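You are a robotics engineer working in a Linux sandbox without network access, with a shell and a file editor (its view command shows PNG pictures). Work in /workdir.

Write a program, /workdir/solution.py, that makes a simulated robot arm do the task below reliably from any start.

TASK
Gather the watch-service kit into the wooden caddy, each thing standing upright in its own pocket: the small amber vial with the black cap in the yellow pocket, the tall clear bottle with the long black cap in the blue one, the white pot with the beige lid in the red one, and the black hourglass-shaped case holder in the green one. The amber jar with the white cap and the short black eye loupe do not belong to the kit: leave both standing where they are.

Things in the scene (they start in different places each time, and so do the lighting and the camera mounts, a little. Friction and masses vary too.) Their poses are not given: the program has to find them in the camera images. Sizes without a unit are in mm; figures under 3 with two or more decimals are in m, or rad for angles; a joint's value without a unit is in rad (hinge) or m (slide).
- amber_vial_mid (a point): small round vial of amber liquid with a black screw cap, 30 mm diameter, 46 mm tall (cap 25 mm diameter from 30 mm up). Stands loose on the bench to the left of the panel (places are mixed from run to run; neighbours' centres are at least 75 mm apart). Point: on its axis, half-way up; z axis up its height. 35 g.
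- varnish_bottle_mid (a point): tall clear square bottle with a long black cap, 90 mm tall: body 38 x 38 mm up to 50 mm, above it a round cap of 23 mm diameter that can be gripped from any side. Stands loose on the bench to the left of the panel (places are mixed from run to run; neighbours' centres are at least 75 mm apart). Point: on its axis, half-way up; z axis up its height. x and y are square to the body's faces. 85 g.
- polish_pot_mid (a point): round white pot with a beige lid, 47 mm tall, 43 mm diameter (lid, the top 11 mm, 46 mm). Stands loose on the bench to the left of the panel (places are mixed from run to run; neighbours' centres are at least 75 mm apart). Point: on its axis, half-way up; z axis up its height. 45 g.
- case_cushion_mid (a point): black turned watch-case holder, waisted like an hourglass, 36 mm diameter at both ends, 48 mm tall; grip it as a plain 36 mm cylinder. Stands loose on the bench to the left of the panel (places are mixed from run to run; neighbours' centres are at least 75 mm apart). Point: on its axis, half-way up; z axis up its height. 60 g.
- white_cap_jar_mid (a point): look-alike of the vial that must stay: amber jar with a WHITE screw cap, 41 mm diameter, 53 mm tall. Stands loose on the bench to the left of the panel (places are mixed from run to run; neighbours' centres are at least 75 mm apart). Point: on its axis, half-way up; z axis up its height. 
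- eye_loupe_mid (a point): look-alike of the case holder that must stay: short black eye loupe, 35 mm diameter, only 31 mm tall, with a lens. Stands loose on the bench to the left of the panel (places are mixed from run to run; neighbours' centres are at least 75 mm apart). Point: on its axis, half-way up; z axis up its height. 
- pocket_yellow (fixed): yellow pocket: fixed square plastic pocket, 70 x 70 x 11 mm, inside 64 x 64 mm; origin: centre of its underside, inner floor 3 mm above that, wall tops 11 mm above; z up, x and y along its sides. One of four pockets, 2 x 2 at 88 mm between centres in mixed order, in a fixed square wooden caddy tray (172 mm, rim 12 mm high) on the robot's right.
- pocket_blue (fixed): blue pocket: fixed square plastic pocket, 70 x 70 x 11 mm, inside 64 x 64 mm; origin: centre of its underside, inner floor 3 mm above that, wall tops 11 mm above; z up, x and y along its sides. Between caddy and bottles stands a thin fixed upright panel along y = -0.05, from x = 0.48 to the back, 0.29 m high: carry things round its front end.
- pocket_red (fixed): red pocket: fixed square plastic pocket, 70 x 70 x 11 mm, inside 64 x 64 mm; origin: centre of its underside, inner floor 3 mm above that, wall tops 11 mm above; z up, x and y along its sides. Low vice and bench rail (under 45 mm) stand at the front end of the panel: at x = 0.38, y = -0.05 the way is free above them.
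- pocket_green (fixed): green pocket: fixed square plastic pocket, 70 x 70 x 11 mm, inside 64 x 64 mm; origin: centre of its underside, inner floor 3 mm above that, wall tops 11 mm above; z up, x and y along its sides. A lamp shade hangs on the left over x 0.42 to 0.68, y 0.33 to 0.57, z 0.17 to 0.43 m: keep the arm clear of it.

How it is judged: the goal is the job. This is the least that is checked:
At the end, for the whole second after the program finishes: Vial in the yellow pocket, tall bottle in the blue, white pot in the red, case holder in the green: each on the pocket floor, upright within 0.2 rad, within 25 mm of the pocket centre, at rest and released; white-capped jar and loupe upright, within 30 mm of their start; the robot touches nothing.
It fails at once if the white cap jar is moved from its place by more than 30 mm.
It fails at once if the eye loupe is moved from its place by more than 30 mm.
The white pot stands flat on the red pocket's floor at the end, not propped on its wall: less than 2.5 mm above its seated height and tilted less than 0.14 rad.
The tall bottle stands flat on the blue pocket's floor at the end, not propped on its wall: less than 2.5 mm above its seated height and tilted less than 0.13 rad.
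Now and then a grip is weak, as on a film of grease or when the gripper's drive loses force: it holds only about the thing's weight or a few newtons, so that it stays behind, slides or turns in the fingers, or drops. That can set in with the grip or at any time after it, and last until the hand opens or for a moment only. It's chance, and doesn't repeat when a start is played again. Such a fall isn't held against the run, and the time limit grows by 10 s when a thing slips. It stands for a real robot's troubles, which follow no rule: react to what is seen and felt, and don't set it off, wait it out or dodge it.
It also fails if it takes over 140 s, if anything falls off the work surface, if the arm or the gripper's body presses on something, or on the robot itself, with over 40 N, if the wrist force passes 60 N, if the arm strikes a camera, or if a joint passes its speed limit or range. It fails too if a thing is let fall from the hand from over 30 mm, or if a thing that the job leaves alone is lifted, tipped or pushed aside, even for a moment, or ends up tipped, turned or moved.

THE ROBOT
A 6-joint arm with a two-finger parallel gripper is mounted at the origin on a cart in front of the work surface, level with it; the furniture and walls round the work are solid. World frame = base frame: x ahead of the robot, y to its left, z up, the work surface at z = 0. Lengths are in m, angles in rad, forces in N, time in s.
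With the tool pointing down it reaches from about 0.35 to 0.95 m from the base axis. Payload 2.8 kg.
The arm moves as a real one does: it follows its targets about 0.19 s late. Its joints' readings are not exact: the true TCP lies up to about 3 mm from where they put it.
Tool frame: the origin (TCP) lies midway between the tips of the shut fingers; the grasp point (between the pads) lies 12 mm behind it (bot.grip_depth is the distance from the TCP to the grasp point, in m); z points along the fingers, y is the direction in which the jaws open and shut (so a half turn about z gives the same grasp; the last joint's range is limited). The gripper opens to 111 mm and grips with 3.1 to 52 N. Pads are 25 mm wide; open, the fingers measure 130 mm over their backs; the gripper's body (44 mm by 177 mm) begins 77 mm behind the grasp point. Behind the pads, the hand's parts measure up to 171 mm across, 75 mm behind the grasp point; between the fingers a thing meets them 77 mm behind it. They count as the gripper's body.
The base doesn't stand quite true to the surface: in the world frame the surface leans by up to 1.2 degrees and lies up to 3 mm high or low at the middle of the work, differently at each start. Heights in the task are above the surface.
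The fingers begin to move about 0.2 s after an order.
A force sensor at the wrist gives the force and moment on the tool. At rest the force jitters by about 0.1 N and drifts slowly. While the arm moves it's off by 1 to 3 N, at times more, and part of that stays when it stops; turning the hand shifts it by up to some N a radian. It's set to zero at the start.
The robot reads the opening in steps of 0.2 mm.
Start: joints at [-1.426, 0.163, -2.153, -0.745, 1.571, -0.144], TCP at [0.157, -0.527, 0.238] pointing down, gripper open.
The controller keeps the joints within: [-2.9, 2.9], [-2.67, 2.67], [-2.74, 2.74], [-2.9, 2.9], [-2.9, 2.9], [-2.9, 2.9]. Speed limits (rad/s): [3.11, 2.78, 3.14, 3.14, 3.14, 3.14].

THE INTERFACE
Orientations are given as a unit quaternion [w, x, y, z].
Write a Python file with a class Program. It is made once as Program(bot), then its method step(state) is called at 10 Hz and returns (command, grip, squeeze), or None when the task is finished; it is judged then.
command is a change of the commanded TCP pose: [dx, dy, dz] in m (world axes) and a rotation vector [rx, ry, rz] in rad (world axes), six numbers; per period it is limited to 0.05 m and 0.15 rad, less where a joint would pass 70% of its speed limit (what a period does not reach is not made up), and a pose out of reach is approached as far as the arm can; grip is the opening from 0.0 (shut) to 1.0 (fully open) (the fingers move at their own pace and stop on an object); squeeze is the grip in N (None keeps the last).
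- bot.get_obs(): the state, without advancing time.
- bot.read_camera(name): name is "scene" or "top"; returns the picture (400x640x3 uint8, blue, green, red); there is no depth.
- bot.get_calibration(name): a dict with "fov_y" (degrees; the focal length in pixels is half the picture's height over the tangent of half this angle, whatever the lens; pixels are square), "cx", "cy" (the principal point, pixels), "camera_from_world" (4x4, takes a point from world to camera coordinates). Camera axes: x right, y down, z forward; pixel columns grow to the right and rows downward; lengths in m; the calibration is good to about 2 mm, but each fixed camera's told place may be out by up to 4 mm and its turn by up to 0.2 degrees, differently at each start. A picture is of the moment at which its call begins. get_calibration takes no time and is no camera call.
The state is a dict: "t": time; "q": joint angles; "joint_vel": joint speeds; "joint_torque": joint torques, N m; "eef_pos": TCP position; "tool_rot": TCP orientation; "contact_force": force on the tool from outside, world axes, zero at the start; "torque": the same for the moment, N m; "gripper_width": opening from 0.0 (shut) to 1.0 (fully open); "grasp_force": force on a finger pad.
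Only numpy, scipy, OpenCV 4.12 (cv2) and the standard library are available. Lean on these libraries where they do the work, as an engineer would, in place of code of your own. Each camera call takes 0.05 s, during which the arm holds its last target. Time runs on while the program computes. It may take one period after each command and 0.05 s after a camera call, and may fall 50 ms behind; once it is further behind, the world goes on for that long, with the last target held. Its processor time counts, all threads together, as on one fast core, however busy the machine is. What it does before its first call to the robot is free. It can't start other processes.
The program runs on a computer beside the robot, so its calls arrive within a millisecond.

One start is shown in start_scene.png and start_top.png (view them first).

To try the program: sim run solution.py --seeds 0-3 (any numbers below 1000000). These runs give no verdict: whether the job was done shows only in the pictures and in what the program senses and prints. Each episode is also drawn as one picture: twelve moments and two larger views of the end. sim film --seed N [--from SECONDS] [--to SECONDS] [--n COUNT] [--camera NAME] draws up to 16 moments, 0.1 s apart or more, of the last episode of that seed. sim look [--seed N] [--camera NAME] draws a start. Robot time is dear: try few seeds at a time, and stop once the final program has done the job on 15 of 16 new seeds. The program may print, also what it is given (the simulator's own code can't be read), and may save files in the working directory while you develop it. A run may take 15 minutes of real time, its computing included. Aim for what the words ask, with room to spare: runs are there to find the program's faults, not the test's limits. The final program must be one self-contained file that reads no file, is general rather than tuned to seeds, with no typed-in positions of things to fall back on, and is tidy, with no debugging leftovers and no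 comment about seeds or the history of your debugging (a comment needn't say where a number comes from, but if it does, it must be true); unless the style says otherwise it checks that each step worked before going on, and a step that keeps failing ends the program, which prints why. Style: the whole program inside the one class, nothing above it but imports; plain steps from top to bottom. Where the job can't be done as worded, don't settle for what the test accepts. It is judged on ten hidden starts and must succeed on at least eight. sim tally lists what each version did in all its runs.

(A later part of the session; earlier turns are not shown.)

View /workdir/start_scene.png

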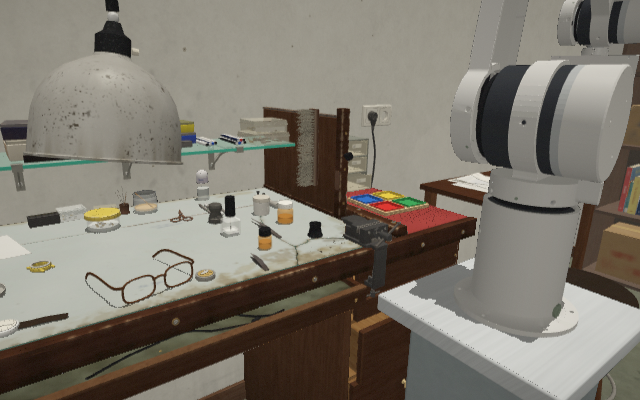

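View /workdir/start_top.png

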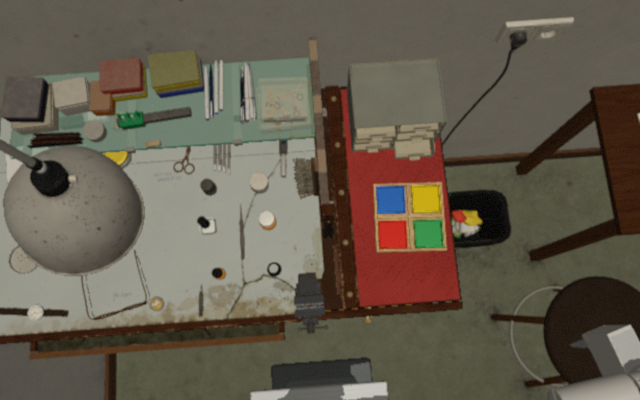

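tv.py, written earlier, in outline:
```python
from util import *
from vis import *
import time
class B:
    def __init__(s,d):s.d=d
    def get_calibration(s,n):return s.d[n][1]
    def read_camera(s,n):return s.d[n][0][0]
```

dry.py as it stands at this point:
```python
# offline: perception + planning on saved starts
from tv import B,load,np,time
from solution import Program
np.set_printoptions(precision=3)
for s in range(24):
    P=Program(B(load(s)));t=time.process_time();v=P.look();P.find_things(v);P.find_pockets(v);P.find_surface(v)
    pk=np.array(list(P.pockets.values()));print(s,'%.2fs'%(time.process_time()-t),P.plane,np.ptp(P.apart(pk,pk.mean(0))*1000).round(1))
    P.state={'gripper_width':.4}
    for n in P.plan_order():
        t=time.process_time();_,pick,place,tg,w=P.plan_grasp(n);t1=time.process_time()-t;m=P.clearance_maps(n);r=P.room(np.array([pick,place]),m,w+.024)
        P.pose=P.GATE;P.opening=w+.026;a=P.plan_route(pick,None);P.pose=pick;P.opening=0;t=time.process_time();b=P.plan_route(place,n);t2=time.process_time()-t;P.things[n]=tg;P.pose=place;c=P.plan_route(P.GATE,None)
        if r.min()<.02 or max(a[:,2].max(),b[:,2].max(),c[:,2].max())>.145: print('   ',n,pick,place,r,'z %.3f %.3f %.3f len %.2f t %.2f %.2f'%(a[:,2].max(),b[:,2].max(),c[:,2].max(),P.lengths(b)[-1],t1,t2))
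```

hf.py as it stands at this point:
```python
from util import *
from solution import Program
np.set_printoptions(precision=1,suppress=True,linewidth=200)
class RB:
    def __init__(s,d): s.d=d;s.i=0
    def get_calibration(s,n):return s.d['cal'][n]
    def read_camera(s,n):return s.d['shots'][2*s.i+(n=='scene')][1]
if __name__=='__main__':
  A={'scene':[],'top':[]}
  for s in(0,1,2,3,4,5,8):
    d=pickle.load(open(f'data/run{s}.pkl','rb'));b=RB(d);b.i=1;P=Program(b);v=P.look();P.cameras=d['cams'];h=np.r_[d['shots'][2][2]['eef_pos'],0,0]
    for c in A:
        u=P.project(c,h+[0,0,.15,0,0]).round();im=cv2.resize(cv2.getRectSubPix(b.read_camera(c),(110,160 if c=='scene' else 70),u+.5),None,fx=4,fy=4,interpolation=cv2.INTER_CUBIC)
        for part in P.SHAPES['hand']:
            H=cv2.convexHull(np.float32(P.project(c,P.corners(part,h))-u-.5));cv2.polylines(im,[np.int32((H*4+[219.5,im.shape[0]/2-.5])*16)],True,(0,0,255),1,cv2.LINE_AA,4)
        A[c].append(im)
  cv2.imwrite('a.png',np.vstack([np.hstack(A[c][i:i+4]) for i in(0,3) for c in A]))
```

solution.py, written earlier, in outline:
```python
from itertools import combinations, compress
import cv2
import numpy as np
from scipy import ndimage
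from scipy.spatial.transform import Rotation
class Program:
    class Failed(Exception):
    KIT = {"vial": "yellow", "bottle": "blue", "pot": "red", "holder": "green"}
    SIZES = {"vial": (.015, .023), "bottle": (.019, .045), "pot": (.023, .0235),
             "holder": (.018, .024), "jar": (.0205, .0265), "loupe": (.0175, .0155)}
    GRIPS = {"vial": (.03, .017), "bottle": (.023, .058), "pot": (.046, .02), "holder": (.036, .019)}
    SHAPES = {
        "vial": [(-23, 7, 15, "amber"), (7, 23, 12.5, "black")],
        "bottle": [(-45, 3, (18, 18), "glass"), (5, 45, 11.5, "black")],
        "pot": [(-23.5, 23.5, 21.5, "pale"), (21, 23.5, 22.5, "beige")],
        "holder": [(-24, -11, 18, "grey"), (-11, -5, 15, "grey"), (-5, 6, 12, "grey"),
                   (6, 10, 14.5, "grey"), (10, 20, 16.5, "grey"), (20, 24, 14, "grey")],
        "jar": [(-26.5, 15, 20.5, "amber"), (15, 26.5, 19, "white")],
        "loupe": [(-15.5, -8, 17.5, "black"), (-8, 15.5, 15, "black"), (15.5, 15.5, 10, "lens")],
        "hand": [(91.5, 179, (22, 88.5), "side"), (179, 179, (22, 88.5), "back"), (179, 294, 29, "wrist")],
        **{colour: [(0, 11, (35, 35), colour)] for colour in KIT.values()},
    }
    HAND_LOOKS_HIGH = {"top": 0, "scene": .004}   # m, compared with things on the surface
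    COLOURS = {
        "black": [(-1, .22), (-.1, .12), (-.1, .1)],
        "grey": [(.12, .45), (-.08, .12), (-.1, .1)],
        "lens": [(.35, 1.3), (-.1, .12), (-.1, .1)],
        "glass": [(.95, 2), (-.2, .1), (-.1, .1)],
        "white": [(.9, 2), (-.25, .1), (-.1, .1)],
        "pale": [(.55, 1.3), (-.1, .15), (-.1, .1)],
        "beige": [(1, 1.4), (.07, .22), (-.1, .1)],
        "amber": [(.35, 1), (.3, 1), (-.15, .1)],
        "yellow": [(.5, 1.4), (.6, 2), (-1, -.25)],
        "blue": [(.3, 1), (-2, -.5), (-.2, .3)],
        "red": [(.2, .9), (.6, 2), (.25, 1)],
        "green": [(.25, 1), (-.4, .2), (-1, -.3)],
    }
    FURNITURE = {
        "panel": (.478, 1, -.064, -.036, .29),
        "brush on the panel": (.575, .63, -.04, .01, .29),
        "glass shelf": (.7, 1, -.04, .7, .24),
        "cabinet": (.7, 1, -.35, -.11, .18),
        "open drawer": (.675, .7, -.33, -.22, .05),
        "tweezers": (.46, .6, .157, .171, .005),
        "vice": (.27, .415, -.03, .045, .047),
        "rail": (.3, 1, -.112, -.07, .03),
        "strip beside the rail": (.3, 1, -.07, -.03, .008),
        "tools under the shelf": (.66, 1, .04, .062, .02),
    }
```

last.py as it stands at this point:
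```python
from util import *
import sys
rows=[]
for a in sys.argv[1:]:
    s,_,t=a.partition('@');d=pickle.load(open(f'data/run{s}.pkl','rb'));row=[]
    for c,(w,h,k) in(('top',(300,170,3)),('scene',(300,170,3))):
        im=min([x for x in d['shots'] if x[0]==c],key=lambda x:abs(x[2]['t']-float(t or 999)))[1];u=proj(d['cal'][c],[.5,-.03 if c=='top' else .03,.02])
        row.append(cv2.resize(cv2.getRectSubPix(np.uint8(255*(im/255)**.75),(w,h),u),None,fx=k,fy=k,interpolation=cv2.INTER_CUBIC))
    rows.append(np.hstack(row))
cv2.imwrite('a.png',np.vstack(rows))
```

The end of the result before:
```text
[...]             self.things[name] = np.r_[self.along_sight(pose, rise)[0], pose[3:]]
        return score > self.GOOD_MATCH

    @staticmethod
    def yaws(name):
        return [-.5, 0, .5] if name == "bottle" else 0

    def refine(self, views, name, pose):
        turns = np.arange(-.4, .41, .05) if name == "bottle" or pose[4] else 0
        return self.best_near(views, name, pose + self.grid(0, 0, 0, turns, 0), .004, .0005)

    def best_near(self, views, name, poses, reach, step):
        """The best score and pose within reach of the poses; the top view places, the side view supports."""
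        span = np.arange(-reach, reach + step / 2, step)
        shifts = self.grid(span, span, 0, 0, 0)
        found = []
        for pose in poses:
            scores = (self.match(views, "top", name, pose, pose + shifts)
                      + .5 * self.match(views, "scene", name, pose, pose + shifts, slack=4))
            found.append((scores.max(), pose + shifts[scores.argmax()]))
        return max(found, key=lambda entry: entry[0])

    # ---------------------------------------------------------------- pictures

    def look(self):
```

```bash
cd /workdir; cat > dry.py <<'E'
from tv import B,load,np
from solution import Program
m=[]
for s in range(24):
    P=Program(B(load(s)));v=P.look();P.find_things(v);P.find_pockets(v);P.find_surface(v)
    sc=min(P.refine(v,c,p)[0] for c,p in P.pockets.items());rs=[];cs=[]
    for n in P.plan_order():
        c,pick,place,tg,w=P.plan_grasp(n);rs+=list(P.room(np.array([pick,place]),P.clearance_maps(n),w+.024));cs.append(c);P.things[n]=tg
    m.append((sc,min(rs),max(cs)))
m=np.array(m);print('min pocket score',m[:,0].min(),'rooms',np.sort(m[:,1])[:6],'max cost',m[:,2].max())
E
python3 dry.py; md5sum solution.py; sim run solution.py --seeds 200-203 | tee f1.txt | sed 's/(forces smoothed.*limit)//'
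cat > ends.py <<'E'
import re,sys,cv2,numpy as np
T=[]
for s,f in re.findall(r'seed (\d+) drawn, picture: (\S+)',open(sys.argv[1]).read()):
    im=cv2.imread(f);r=lambda a,w:cv2.resize(a,(w,440),interpolation=cv2.INTER_CUBIC)
    t=np.hstack([r(im[65:155,80:200],587),r(im[800:1020,130:460],660),r(im[805:985,760:1060],733)]);cv2.putText(t,s,(5,30),0,1,(0,255,255),2);T.append(t)
cv2.imwrite(sys.argv[2],np.vstack(T))
E
python3 ends.py f1.txt a.png
```

View /workdir/a.png

```text
min pocket score 1.5384495258331299 rooms [0.01 0.01 0.01 0.01 0.02 0.02] max cost 0.08257973298027918
c81ae44c7baa4ffb3de4f9888b38e352  solution.py
seed 200: ran (89.03 s, 6.83 s of it while the program computed)
  peaks : {'wrist_N': 9.85, 'joint_speed': 0.37}
  printed:
    All four things are seen standing in their pockets.
seed 201: ran (93.89 s, 6.19 s of it while the program computed)
  peaks : {'wrist_N': 7.28, 'joint_speed': 0.43}
  printed:
    All four things are seen standing in their pockets.
seed 202: ran (86.88 s, 5.97 s of it while the program computed)
  peaks : {'wrist_N': 8.81, 'joint_speed': 0.32}
  printed:
    All four things are seen standing in their pockets.
seed 203: ran (87.85 s, 6.25 s of it while the program computed)
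  peaks : {'wrist_N': 8.64, 'joint_speed': 0.3}
  printed:
    All four things are seen standing in their pockets.
seed 200 drawn, picture: /workdir/pics/film_51_200.png
seed 201 drawn, picture: /workdir/pics/film_51_201.png
seed 202 drawn, picture: /workdir/pics/film_51_202.png
seed 203 drawn, picture: /workdir/pics/film_51_203.png
4 run
```

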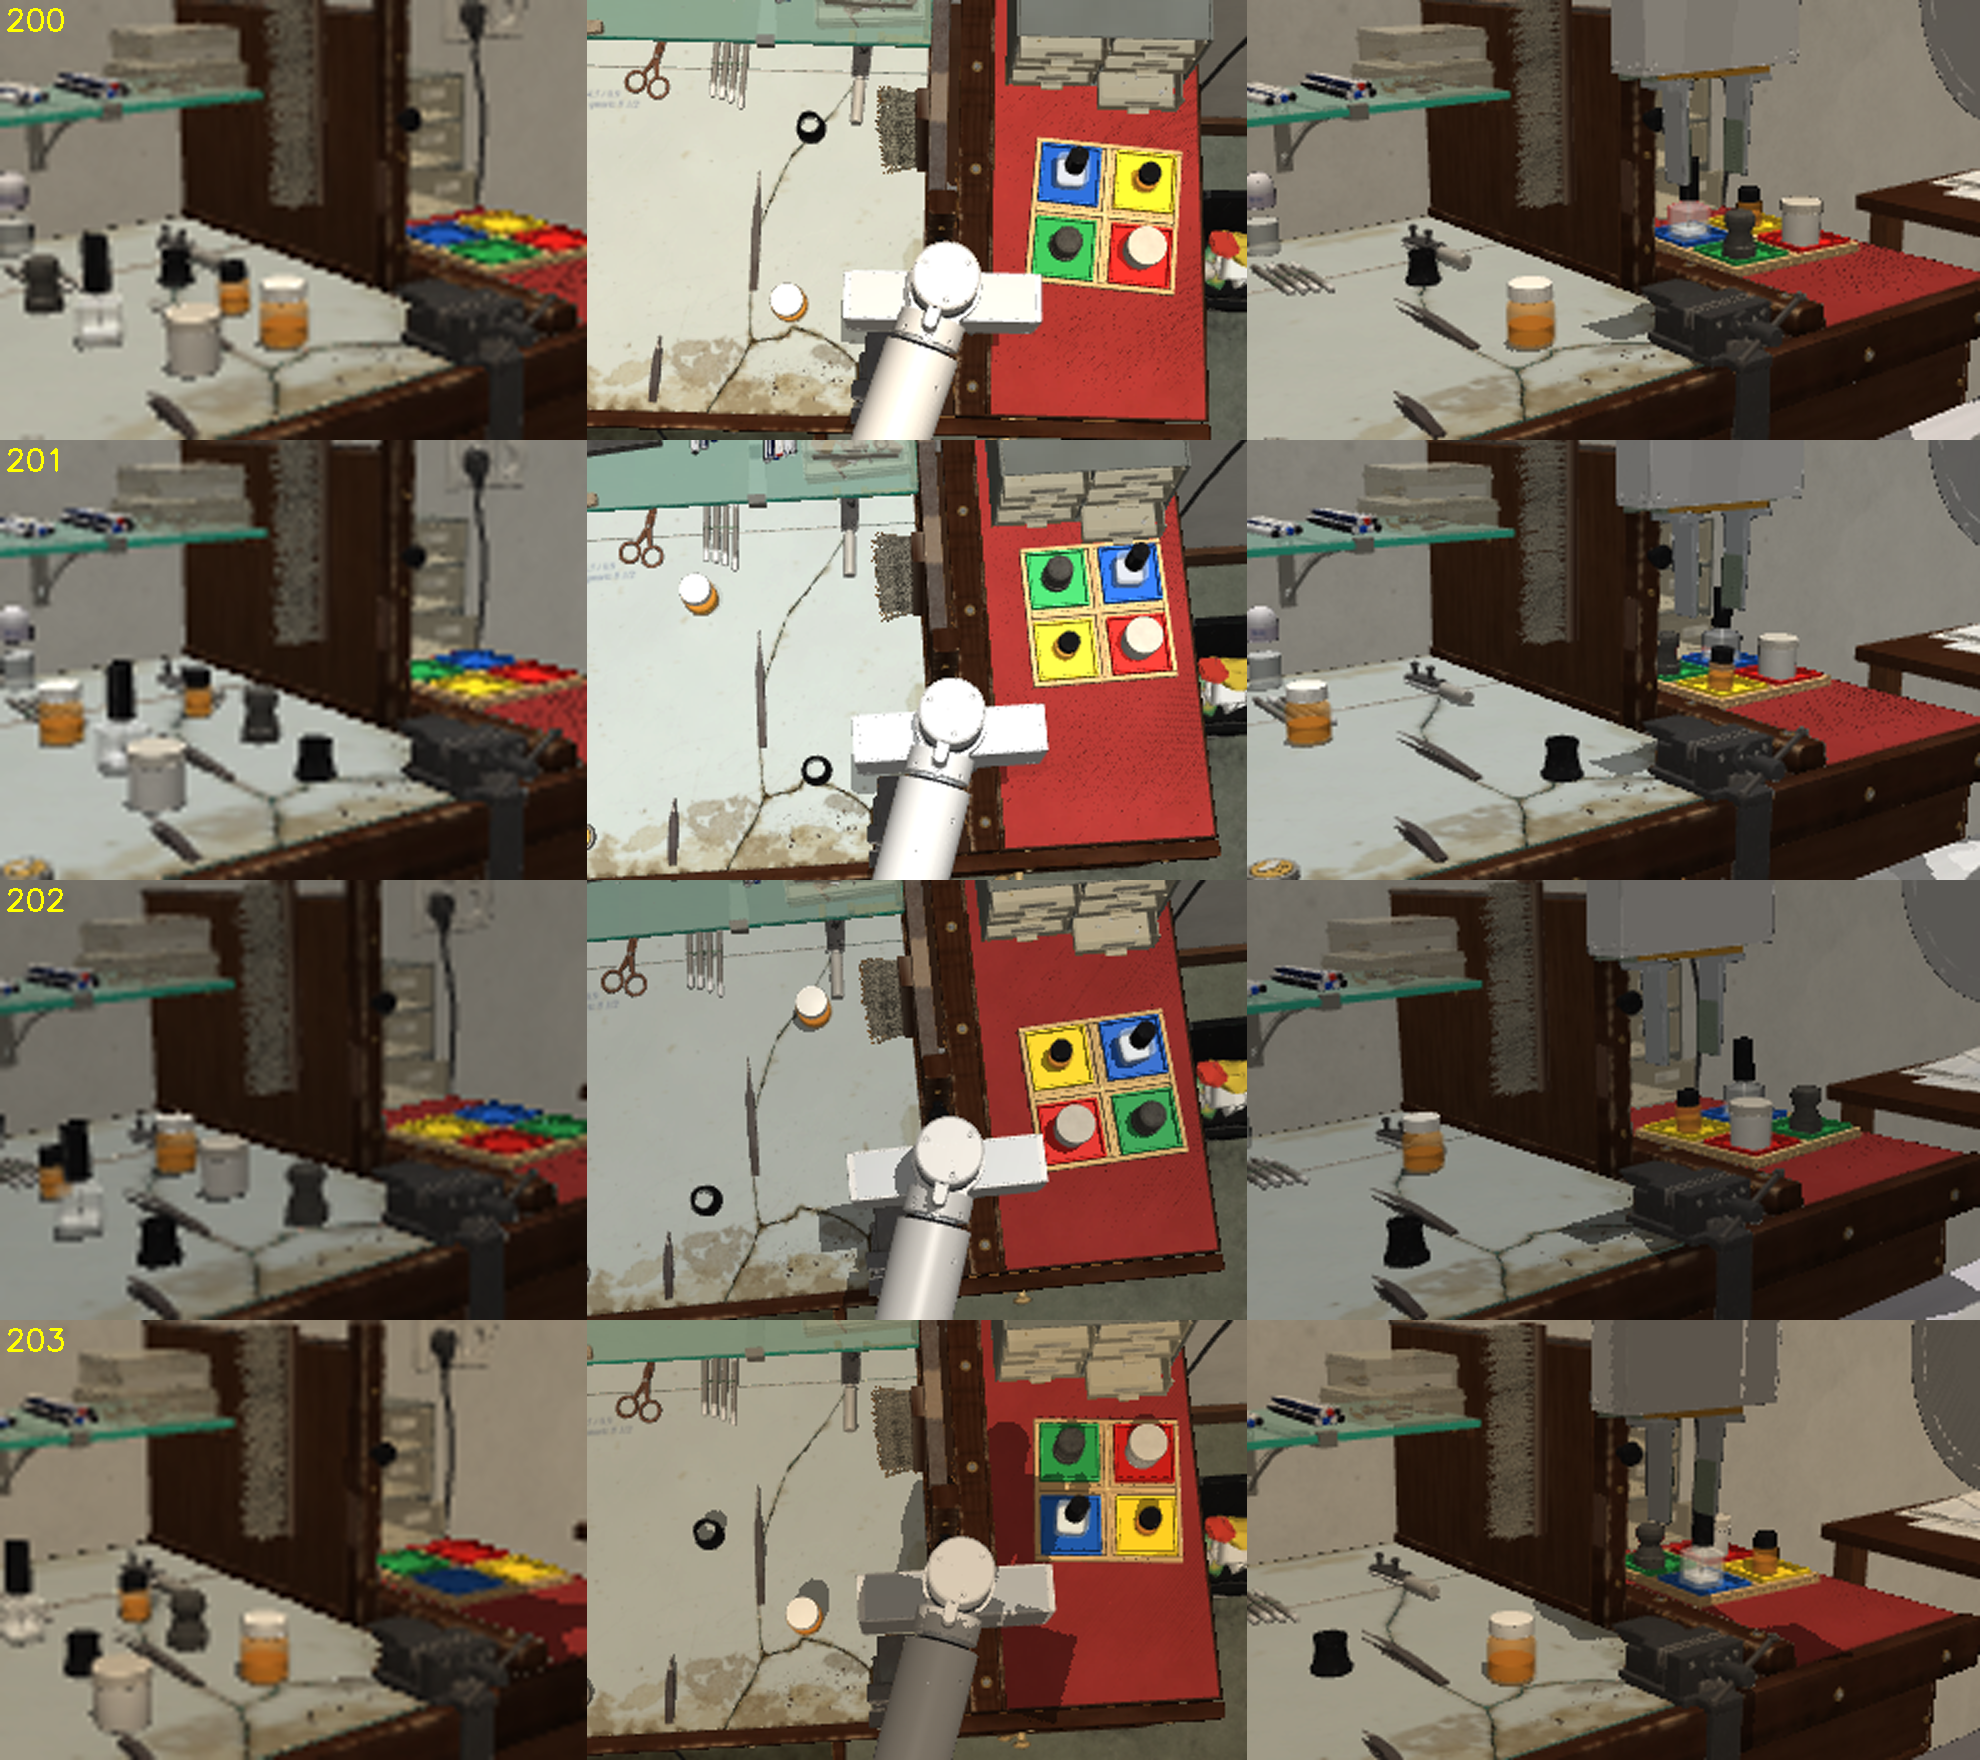

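```bash
cd /workdir; sim run solution.py --seeds 204-207 | tee f2.txt | sed 's/(forces smoothed.*limit)//' | grep -v -e drawn -e printed; python3 ends.py f2.txt a.png
```

View /workdir/a.png

```text
seed 204: ran (85.83 s, 6.62 s of it while the program computed)
  peaks : {'wrist_N': 9.9, 'joint_speed': 0.39}
    The grip is weak; gripping again.
    All four things are seen standing in their pockets.
seed 205: ran (87.93 s, 6.83 s of it while the program computed)
  peaks : {'wrist_N': 8.34, 'joint_speed': 0.4}
    All four things are seen standing in their pockets.
seed 206: ran (92.26 s, 6.16 s of it while the program computed)
  peaks : {'wrist_N': 9.11, 'joint_speed': 0.36}
    All four things are seen standing in their pockets.
seed 207: ran (84.37 s, 5.97 s of it while the program computed)
  peaks : {'wrist_N': 8.06, 'joint_speed': 0.38}
    All four things are seen standing in their pockets.
4 run
```

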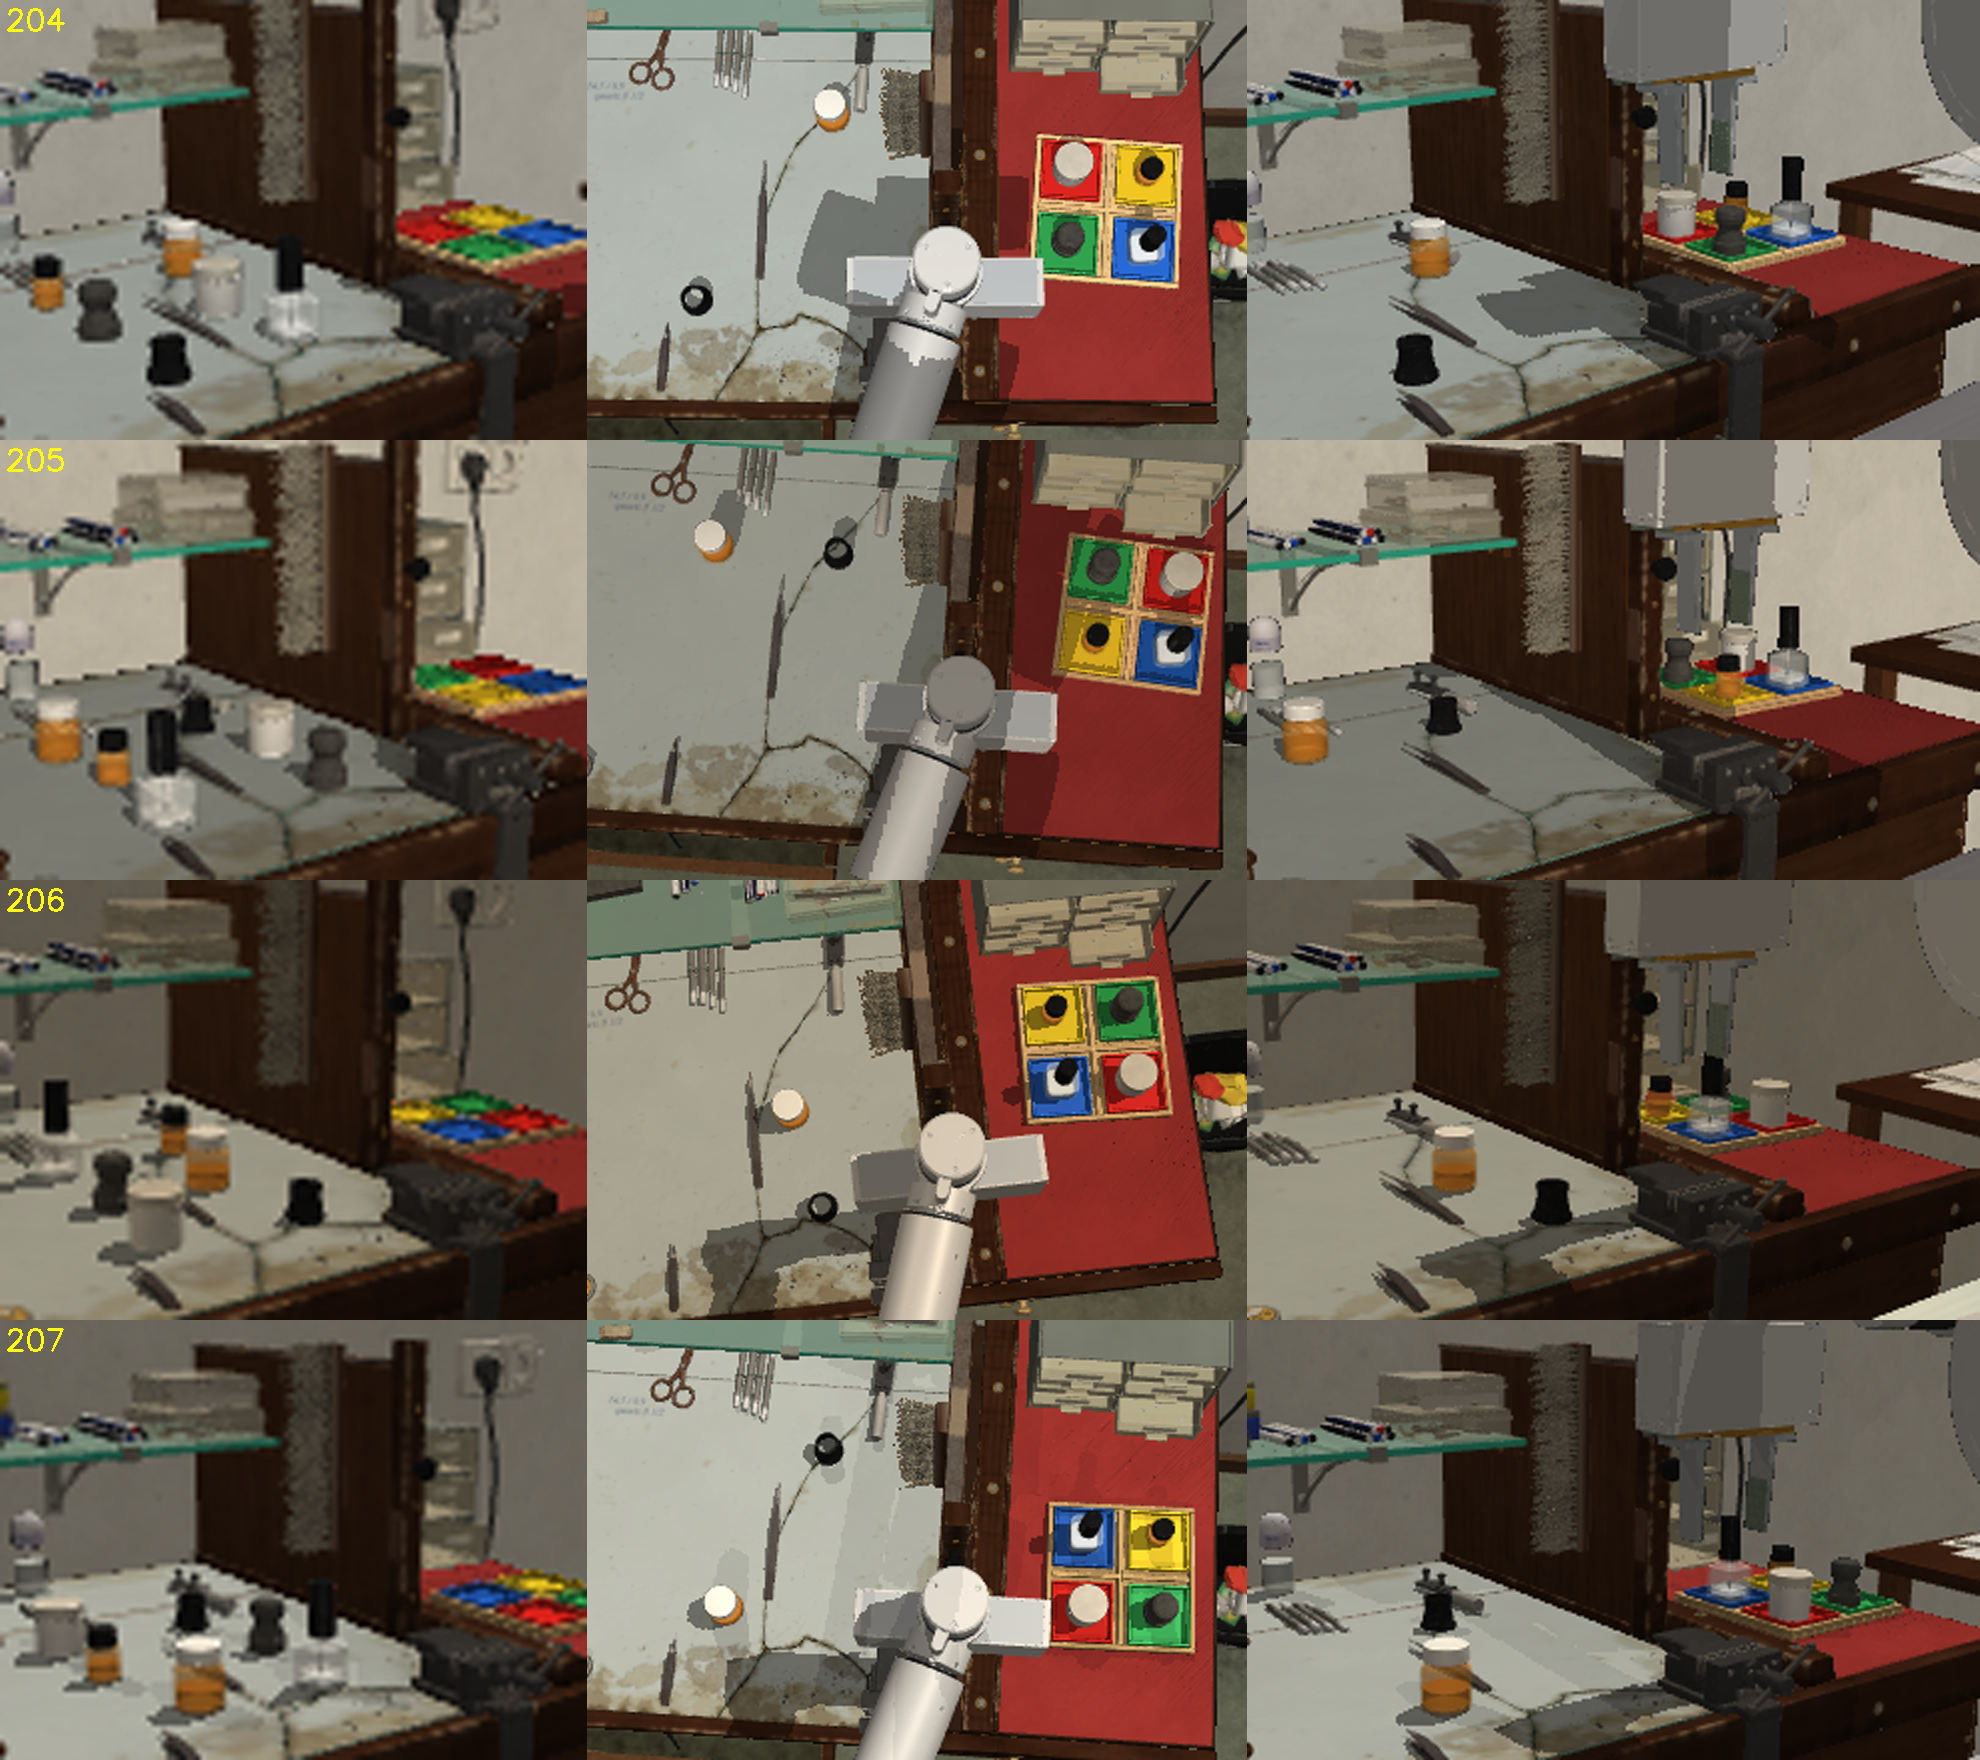

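```bash
cd /workdir; sim run solution.py --seeds 208-211 | tee f3.txt | sed 's/(forces smoothed.*limit)//' | grep -v -e drawn -e printed; python3 ends.py f3.txt a.png
```

View /workdir/a.png

```text
seed 208: ran (86.68 s, 6.48 s of it while the program computed)
  peaks : {'wrist_N': 7.87, 'joint_speed': 0.39}
    All four things are seen standing in their pockets.
seed 209: ran (84.8 s, 7.4 s of it while the program computed)
  peaks : {'wrist_N': 11.87, 'joint_speed': 0.31}
    All four things are seen standing in their pockets.
seed 210: ran (92.52 s, 5.92 s of it while the program computed)
  peaks : {'wrist_N': 11.75, 'joint_speed': 0.38}
    All four things are seen standing in their pockets.
seed 211: ran (89.23 s, 5.23 s of it while the program computed)
  peaks : {'wrist_N': 10.51, 'joint_speed': 0.38}
    All four things are seen standing in their pockets.
4 run
```

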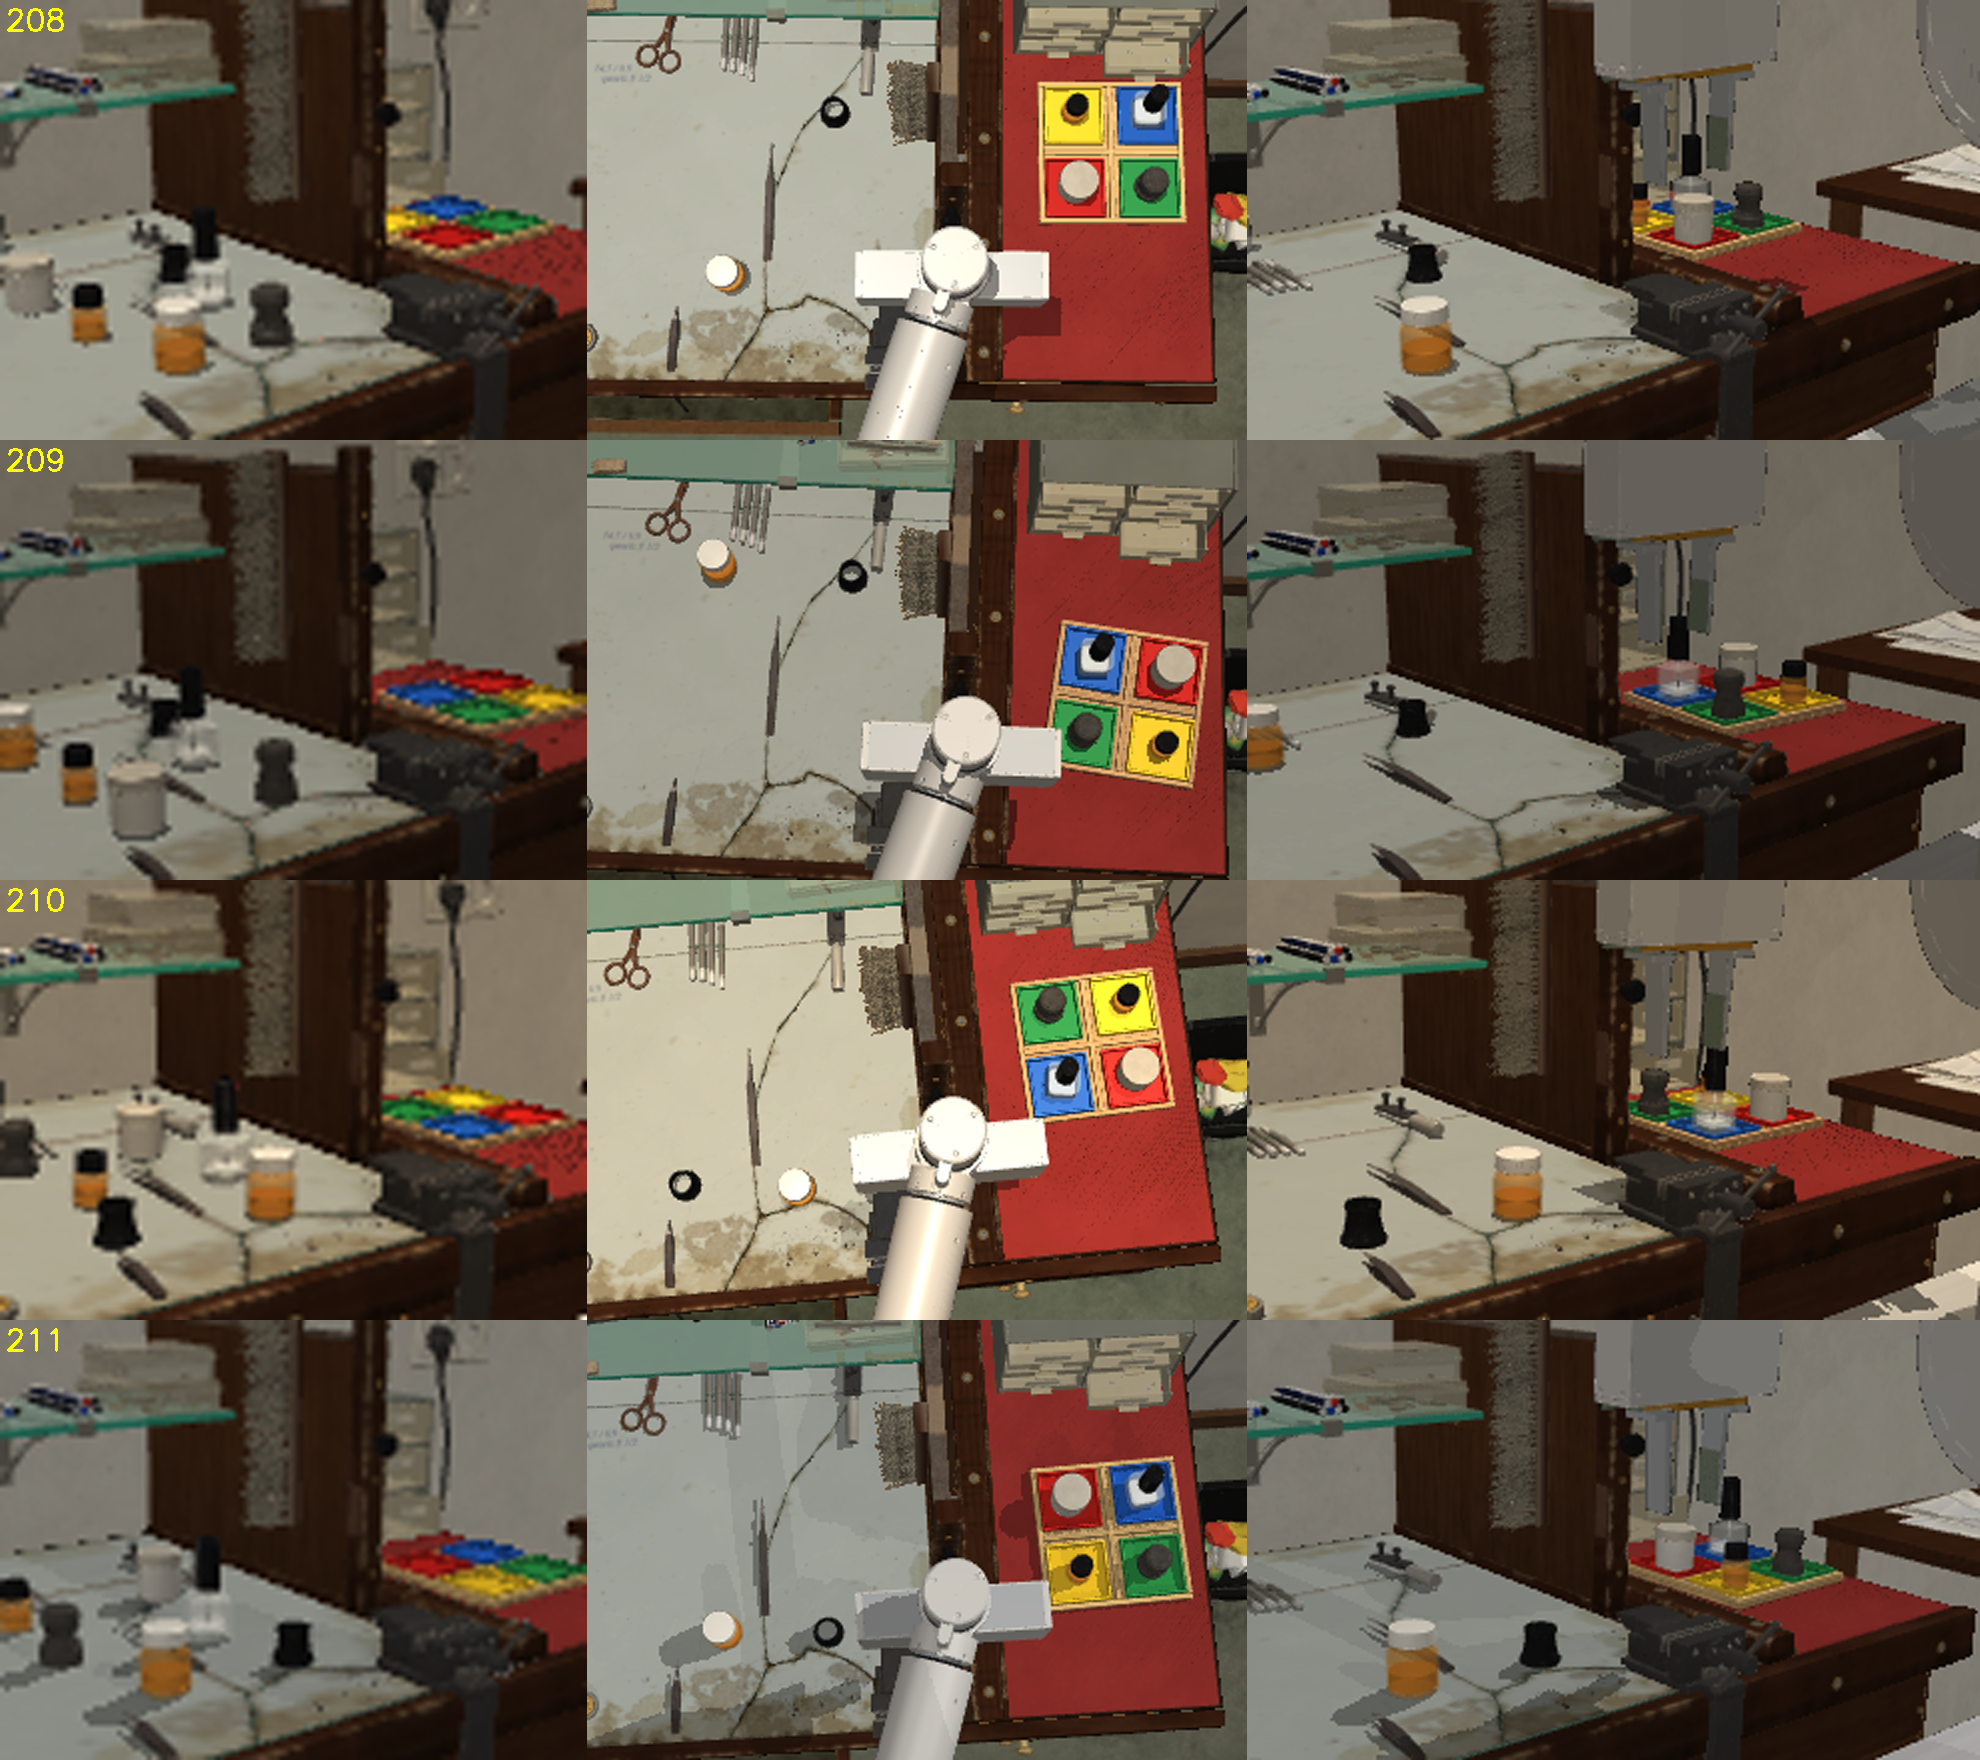

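```bash
cd /workdir; sim run solution.py --seeds 212-215 | tee f4.txt | sed 's/(forces smoothed.*limit)//' | grep -v -e drawn -e printed; python3 ends.py f4.txt a.png; md5sum solution.py; sim tally
cat > lk.py <<'E'
from hf import *
for s in (101,103,104,105,106,107):
    d=pickle.load(open(f'data/run{s}.pkl','rb'));b=RB(d);P=Program(b);v0=P.look();b.i=len(d['shots'])//2-1;v=P.look();P.cameras=d['cams']
    print(s,[round(float(P.apart(P.refine(v,n,d['things'][n])[1],P.refine(v0,n,d['things'][n])[1]))*1000,1) for n in('jar','loupe')])
E
python3 lk.py
```

View /workdir/a.png

```text
seed 212: ran (87.55 s, 5.85 s of it while the program computed)
  peaks : {'wrist_N': 9.7, 'joint_speed': 0.39}
    All four things are seen standing in their pockets.
seed 213: ran (114.27 s, 10.68 s of it while the program computed)
  peaks : {'wrist_N': 10.27, 'joint_speed': 0.46}
    Try 1 for the holder: it stayed behind
    Try 2 for the holder: it stayed behind
    All four things are seen standing in their pockets.
seed 214: ran (89.09 s, 6.99 s of it while the program computed)
  peaks : {'wrist_N': 13.98, 'joint_speed': 0.45}
    All four things are seen standing in their pockets.
seed 215: ran (93.33 s, 6.53 s of it while the program computed)
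  peaks : {'wrist_N': 12.9, 'joint_speed': 0.39}
    The grip is weak; gripping again.
    All four things are seen standing in their pockets.
4 run
c81ae44c7baa4ffb3de4f9888b38e352  solution.py
versions 1-4: 27 runs
version 5, dev.py: 4 runs, on seeds 2-5; peak wrist force 12 N, highest fall 0 mm, largest shift of a thing to be left alone 0 mm
version 6, dev.py: 1 runs, on seeds 5; peak wrist force 1 N, highest fall 11 mm, largest shift of a thing to be left alone 0 mm
version 7, dev.py: 1 runs, on seeds 8; peak wrist force 1 N, highest fall 28 mm, largest shift of a thing to be left alone 0 mm
version 8, dev.py: 1 runs, on seeds 9; peak wrist force 62 N, highest fall 0 mm, largest shift of a thing to be left alone 0 mm
version 9, dev.py: 1 runs, on seeds 8; peak wrist force 1 N, highest fall 25 mm, largest shift of a thing to be left alone 0 mm
version 10, dev.py: 1 runs, on seeds 4; peak wrist force 20 N, highest fall 27 mm, largest shift of a thing to be left alone 0 mm
version 11, dev.py: 1 runs, on seeds 8; peak wrist force 28 N, highest fall 36 mm, largest shift of a thing to be left alone 0 mm
version 12, dev.py: 1 runs, on seeds 7; peak wrist force 8 N, highest fall 13 mm, largest shift of a thing to be left alone 0 mm
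version 13, dev.py: 4 runs, on seeds 100-103; peak wrist force 39 N, highest fall 0 mm, largest shift of a thing to be left alone 0 mm
version 14, dev.py: 4 runs, on seeds 104-107; peak wrist force 14 N, highest fall 0 mm, largest shift of a thing to be left alone 0 mm
version 15, dev.py: 1 runs, on seeds 102; peak wrist force 19 N, highest fall 42 mm, largest shift of a thing to be left alone 0 mm
version 16, solution.py as it stands: 16 runs, on seeds 200-215; peak wrist force 14 N, highest fall 0 mm, largest shift of a thing to be left alone 0 mm
101 [0.0, 0.5]
103 [0.0, 0.5]
104 [0.0, 0.7]
105 [0.0, 0.0]
106 [0.0, 0.5]
107 [0.0, 0.0]
```

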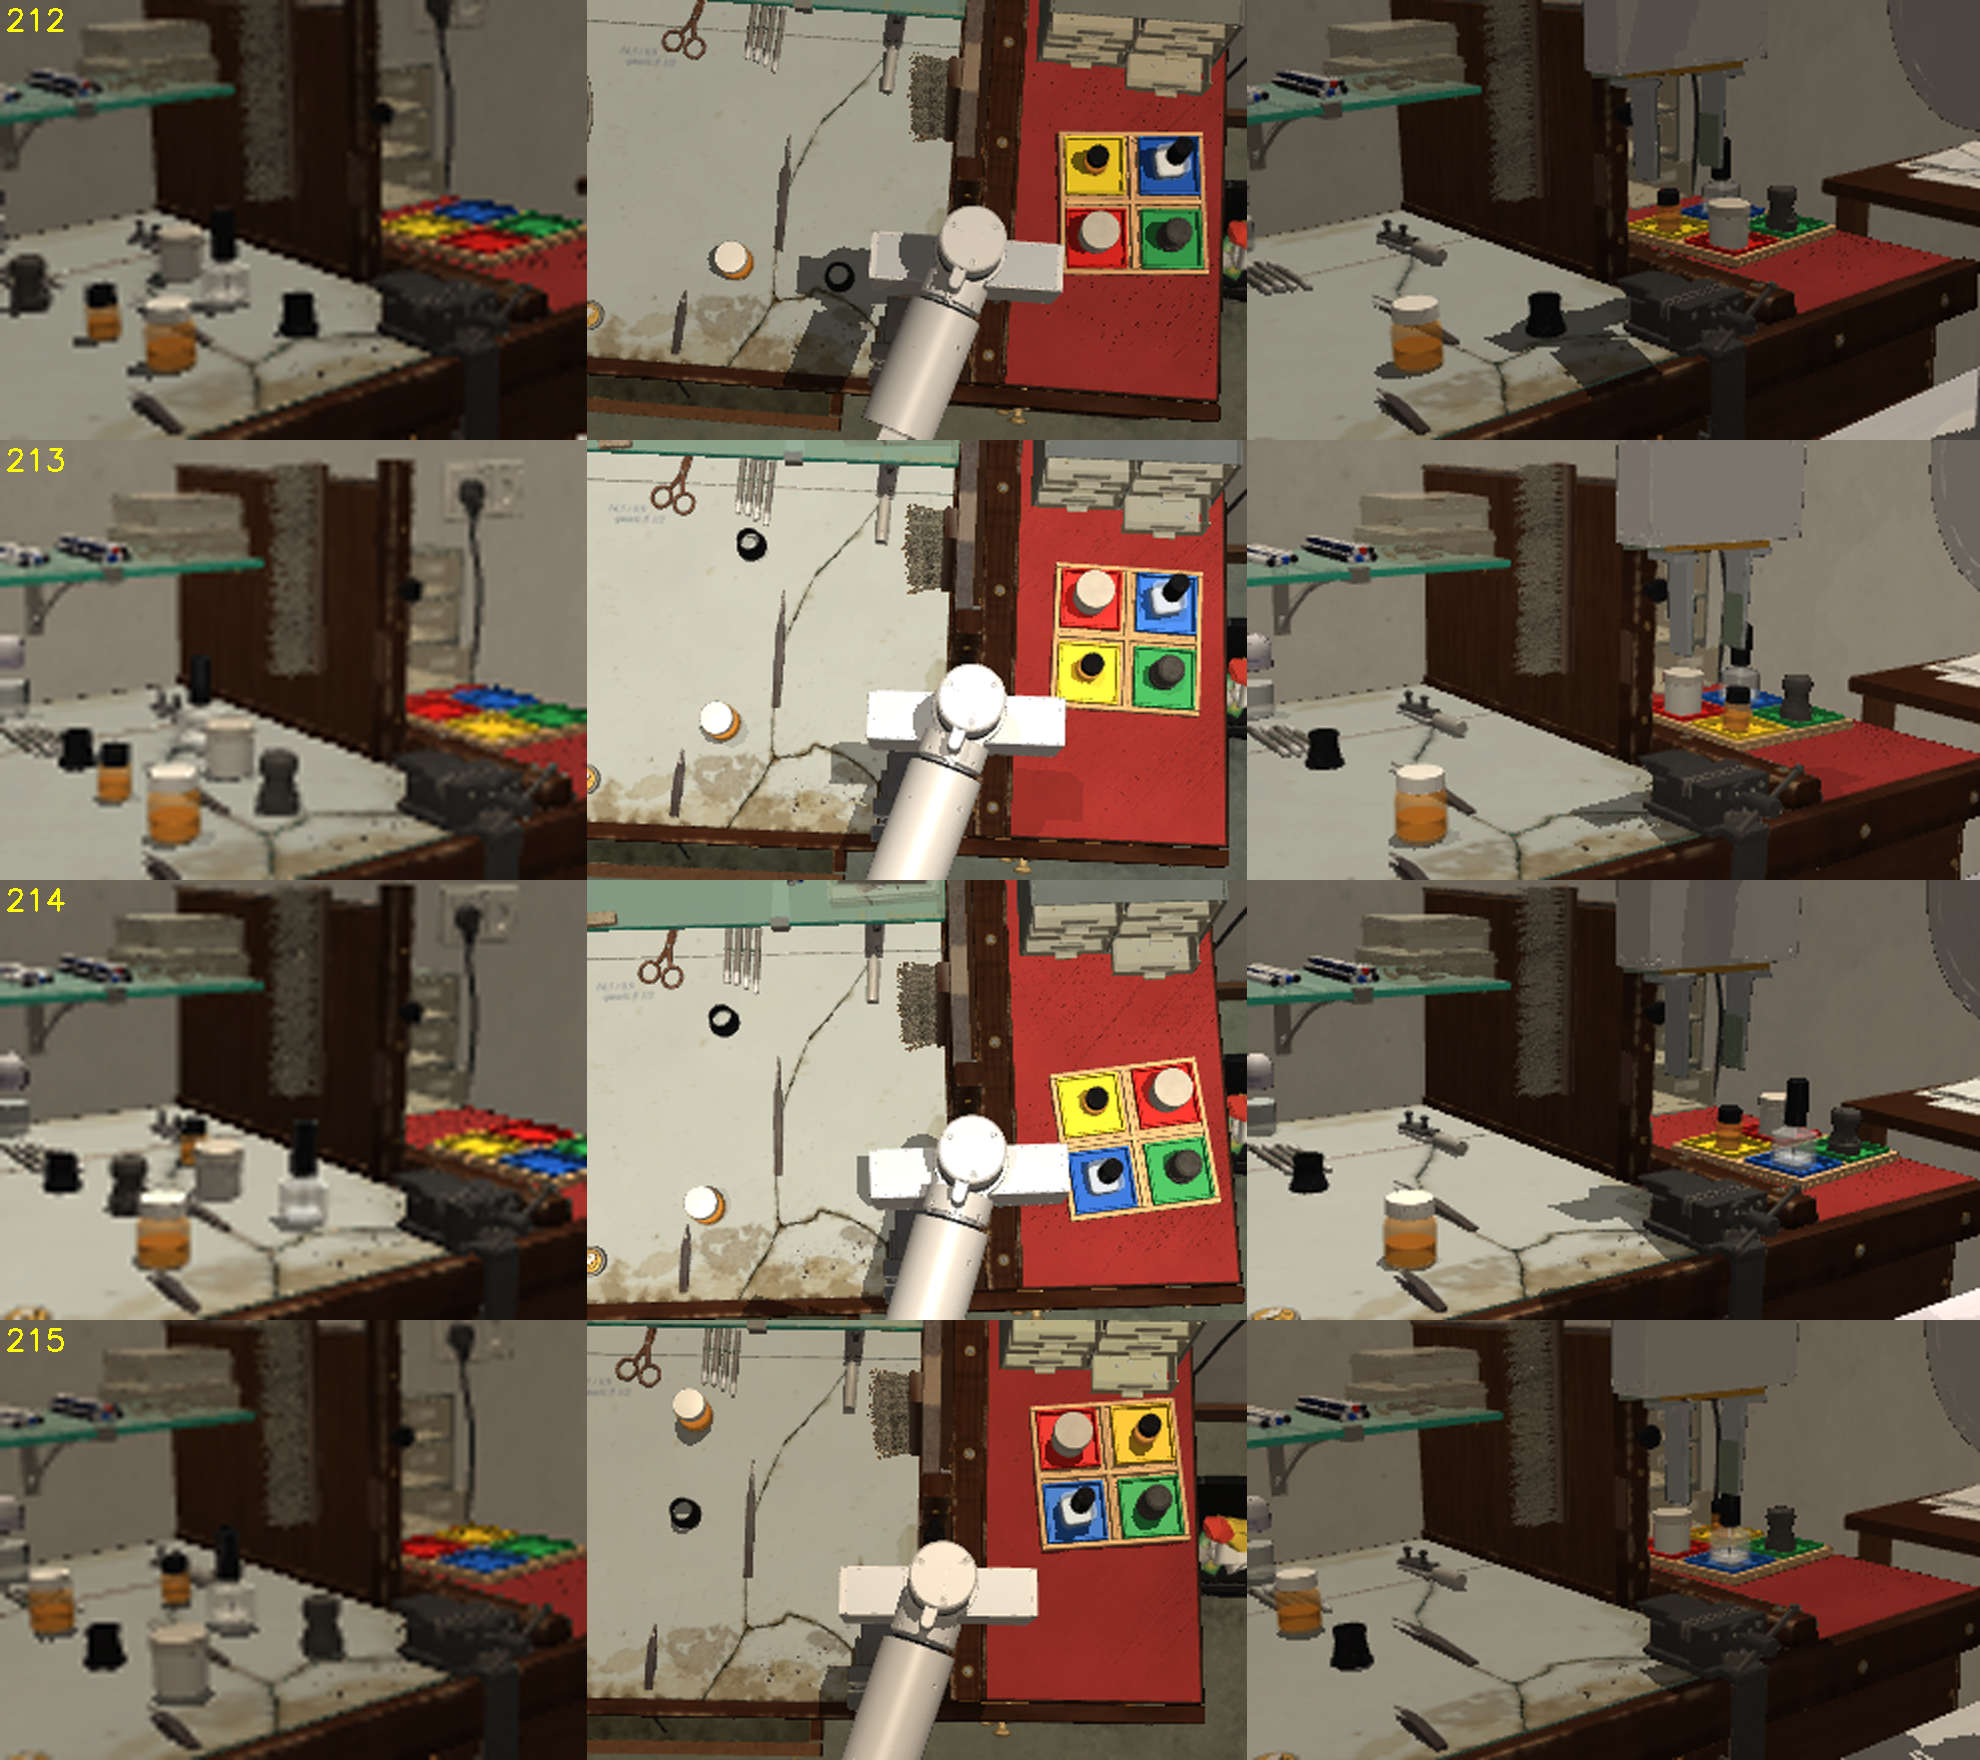

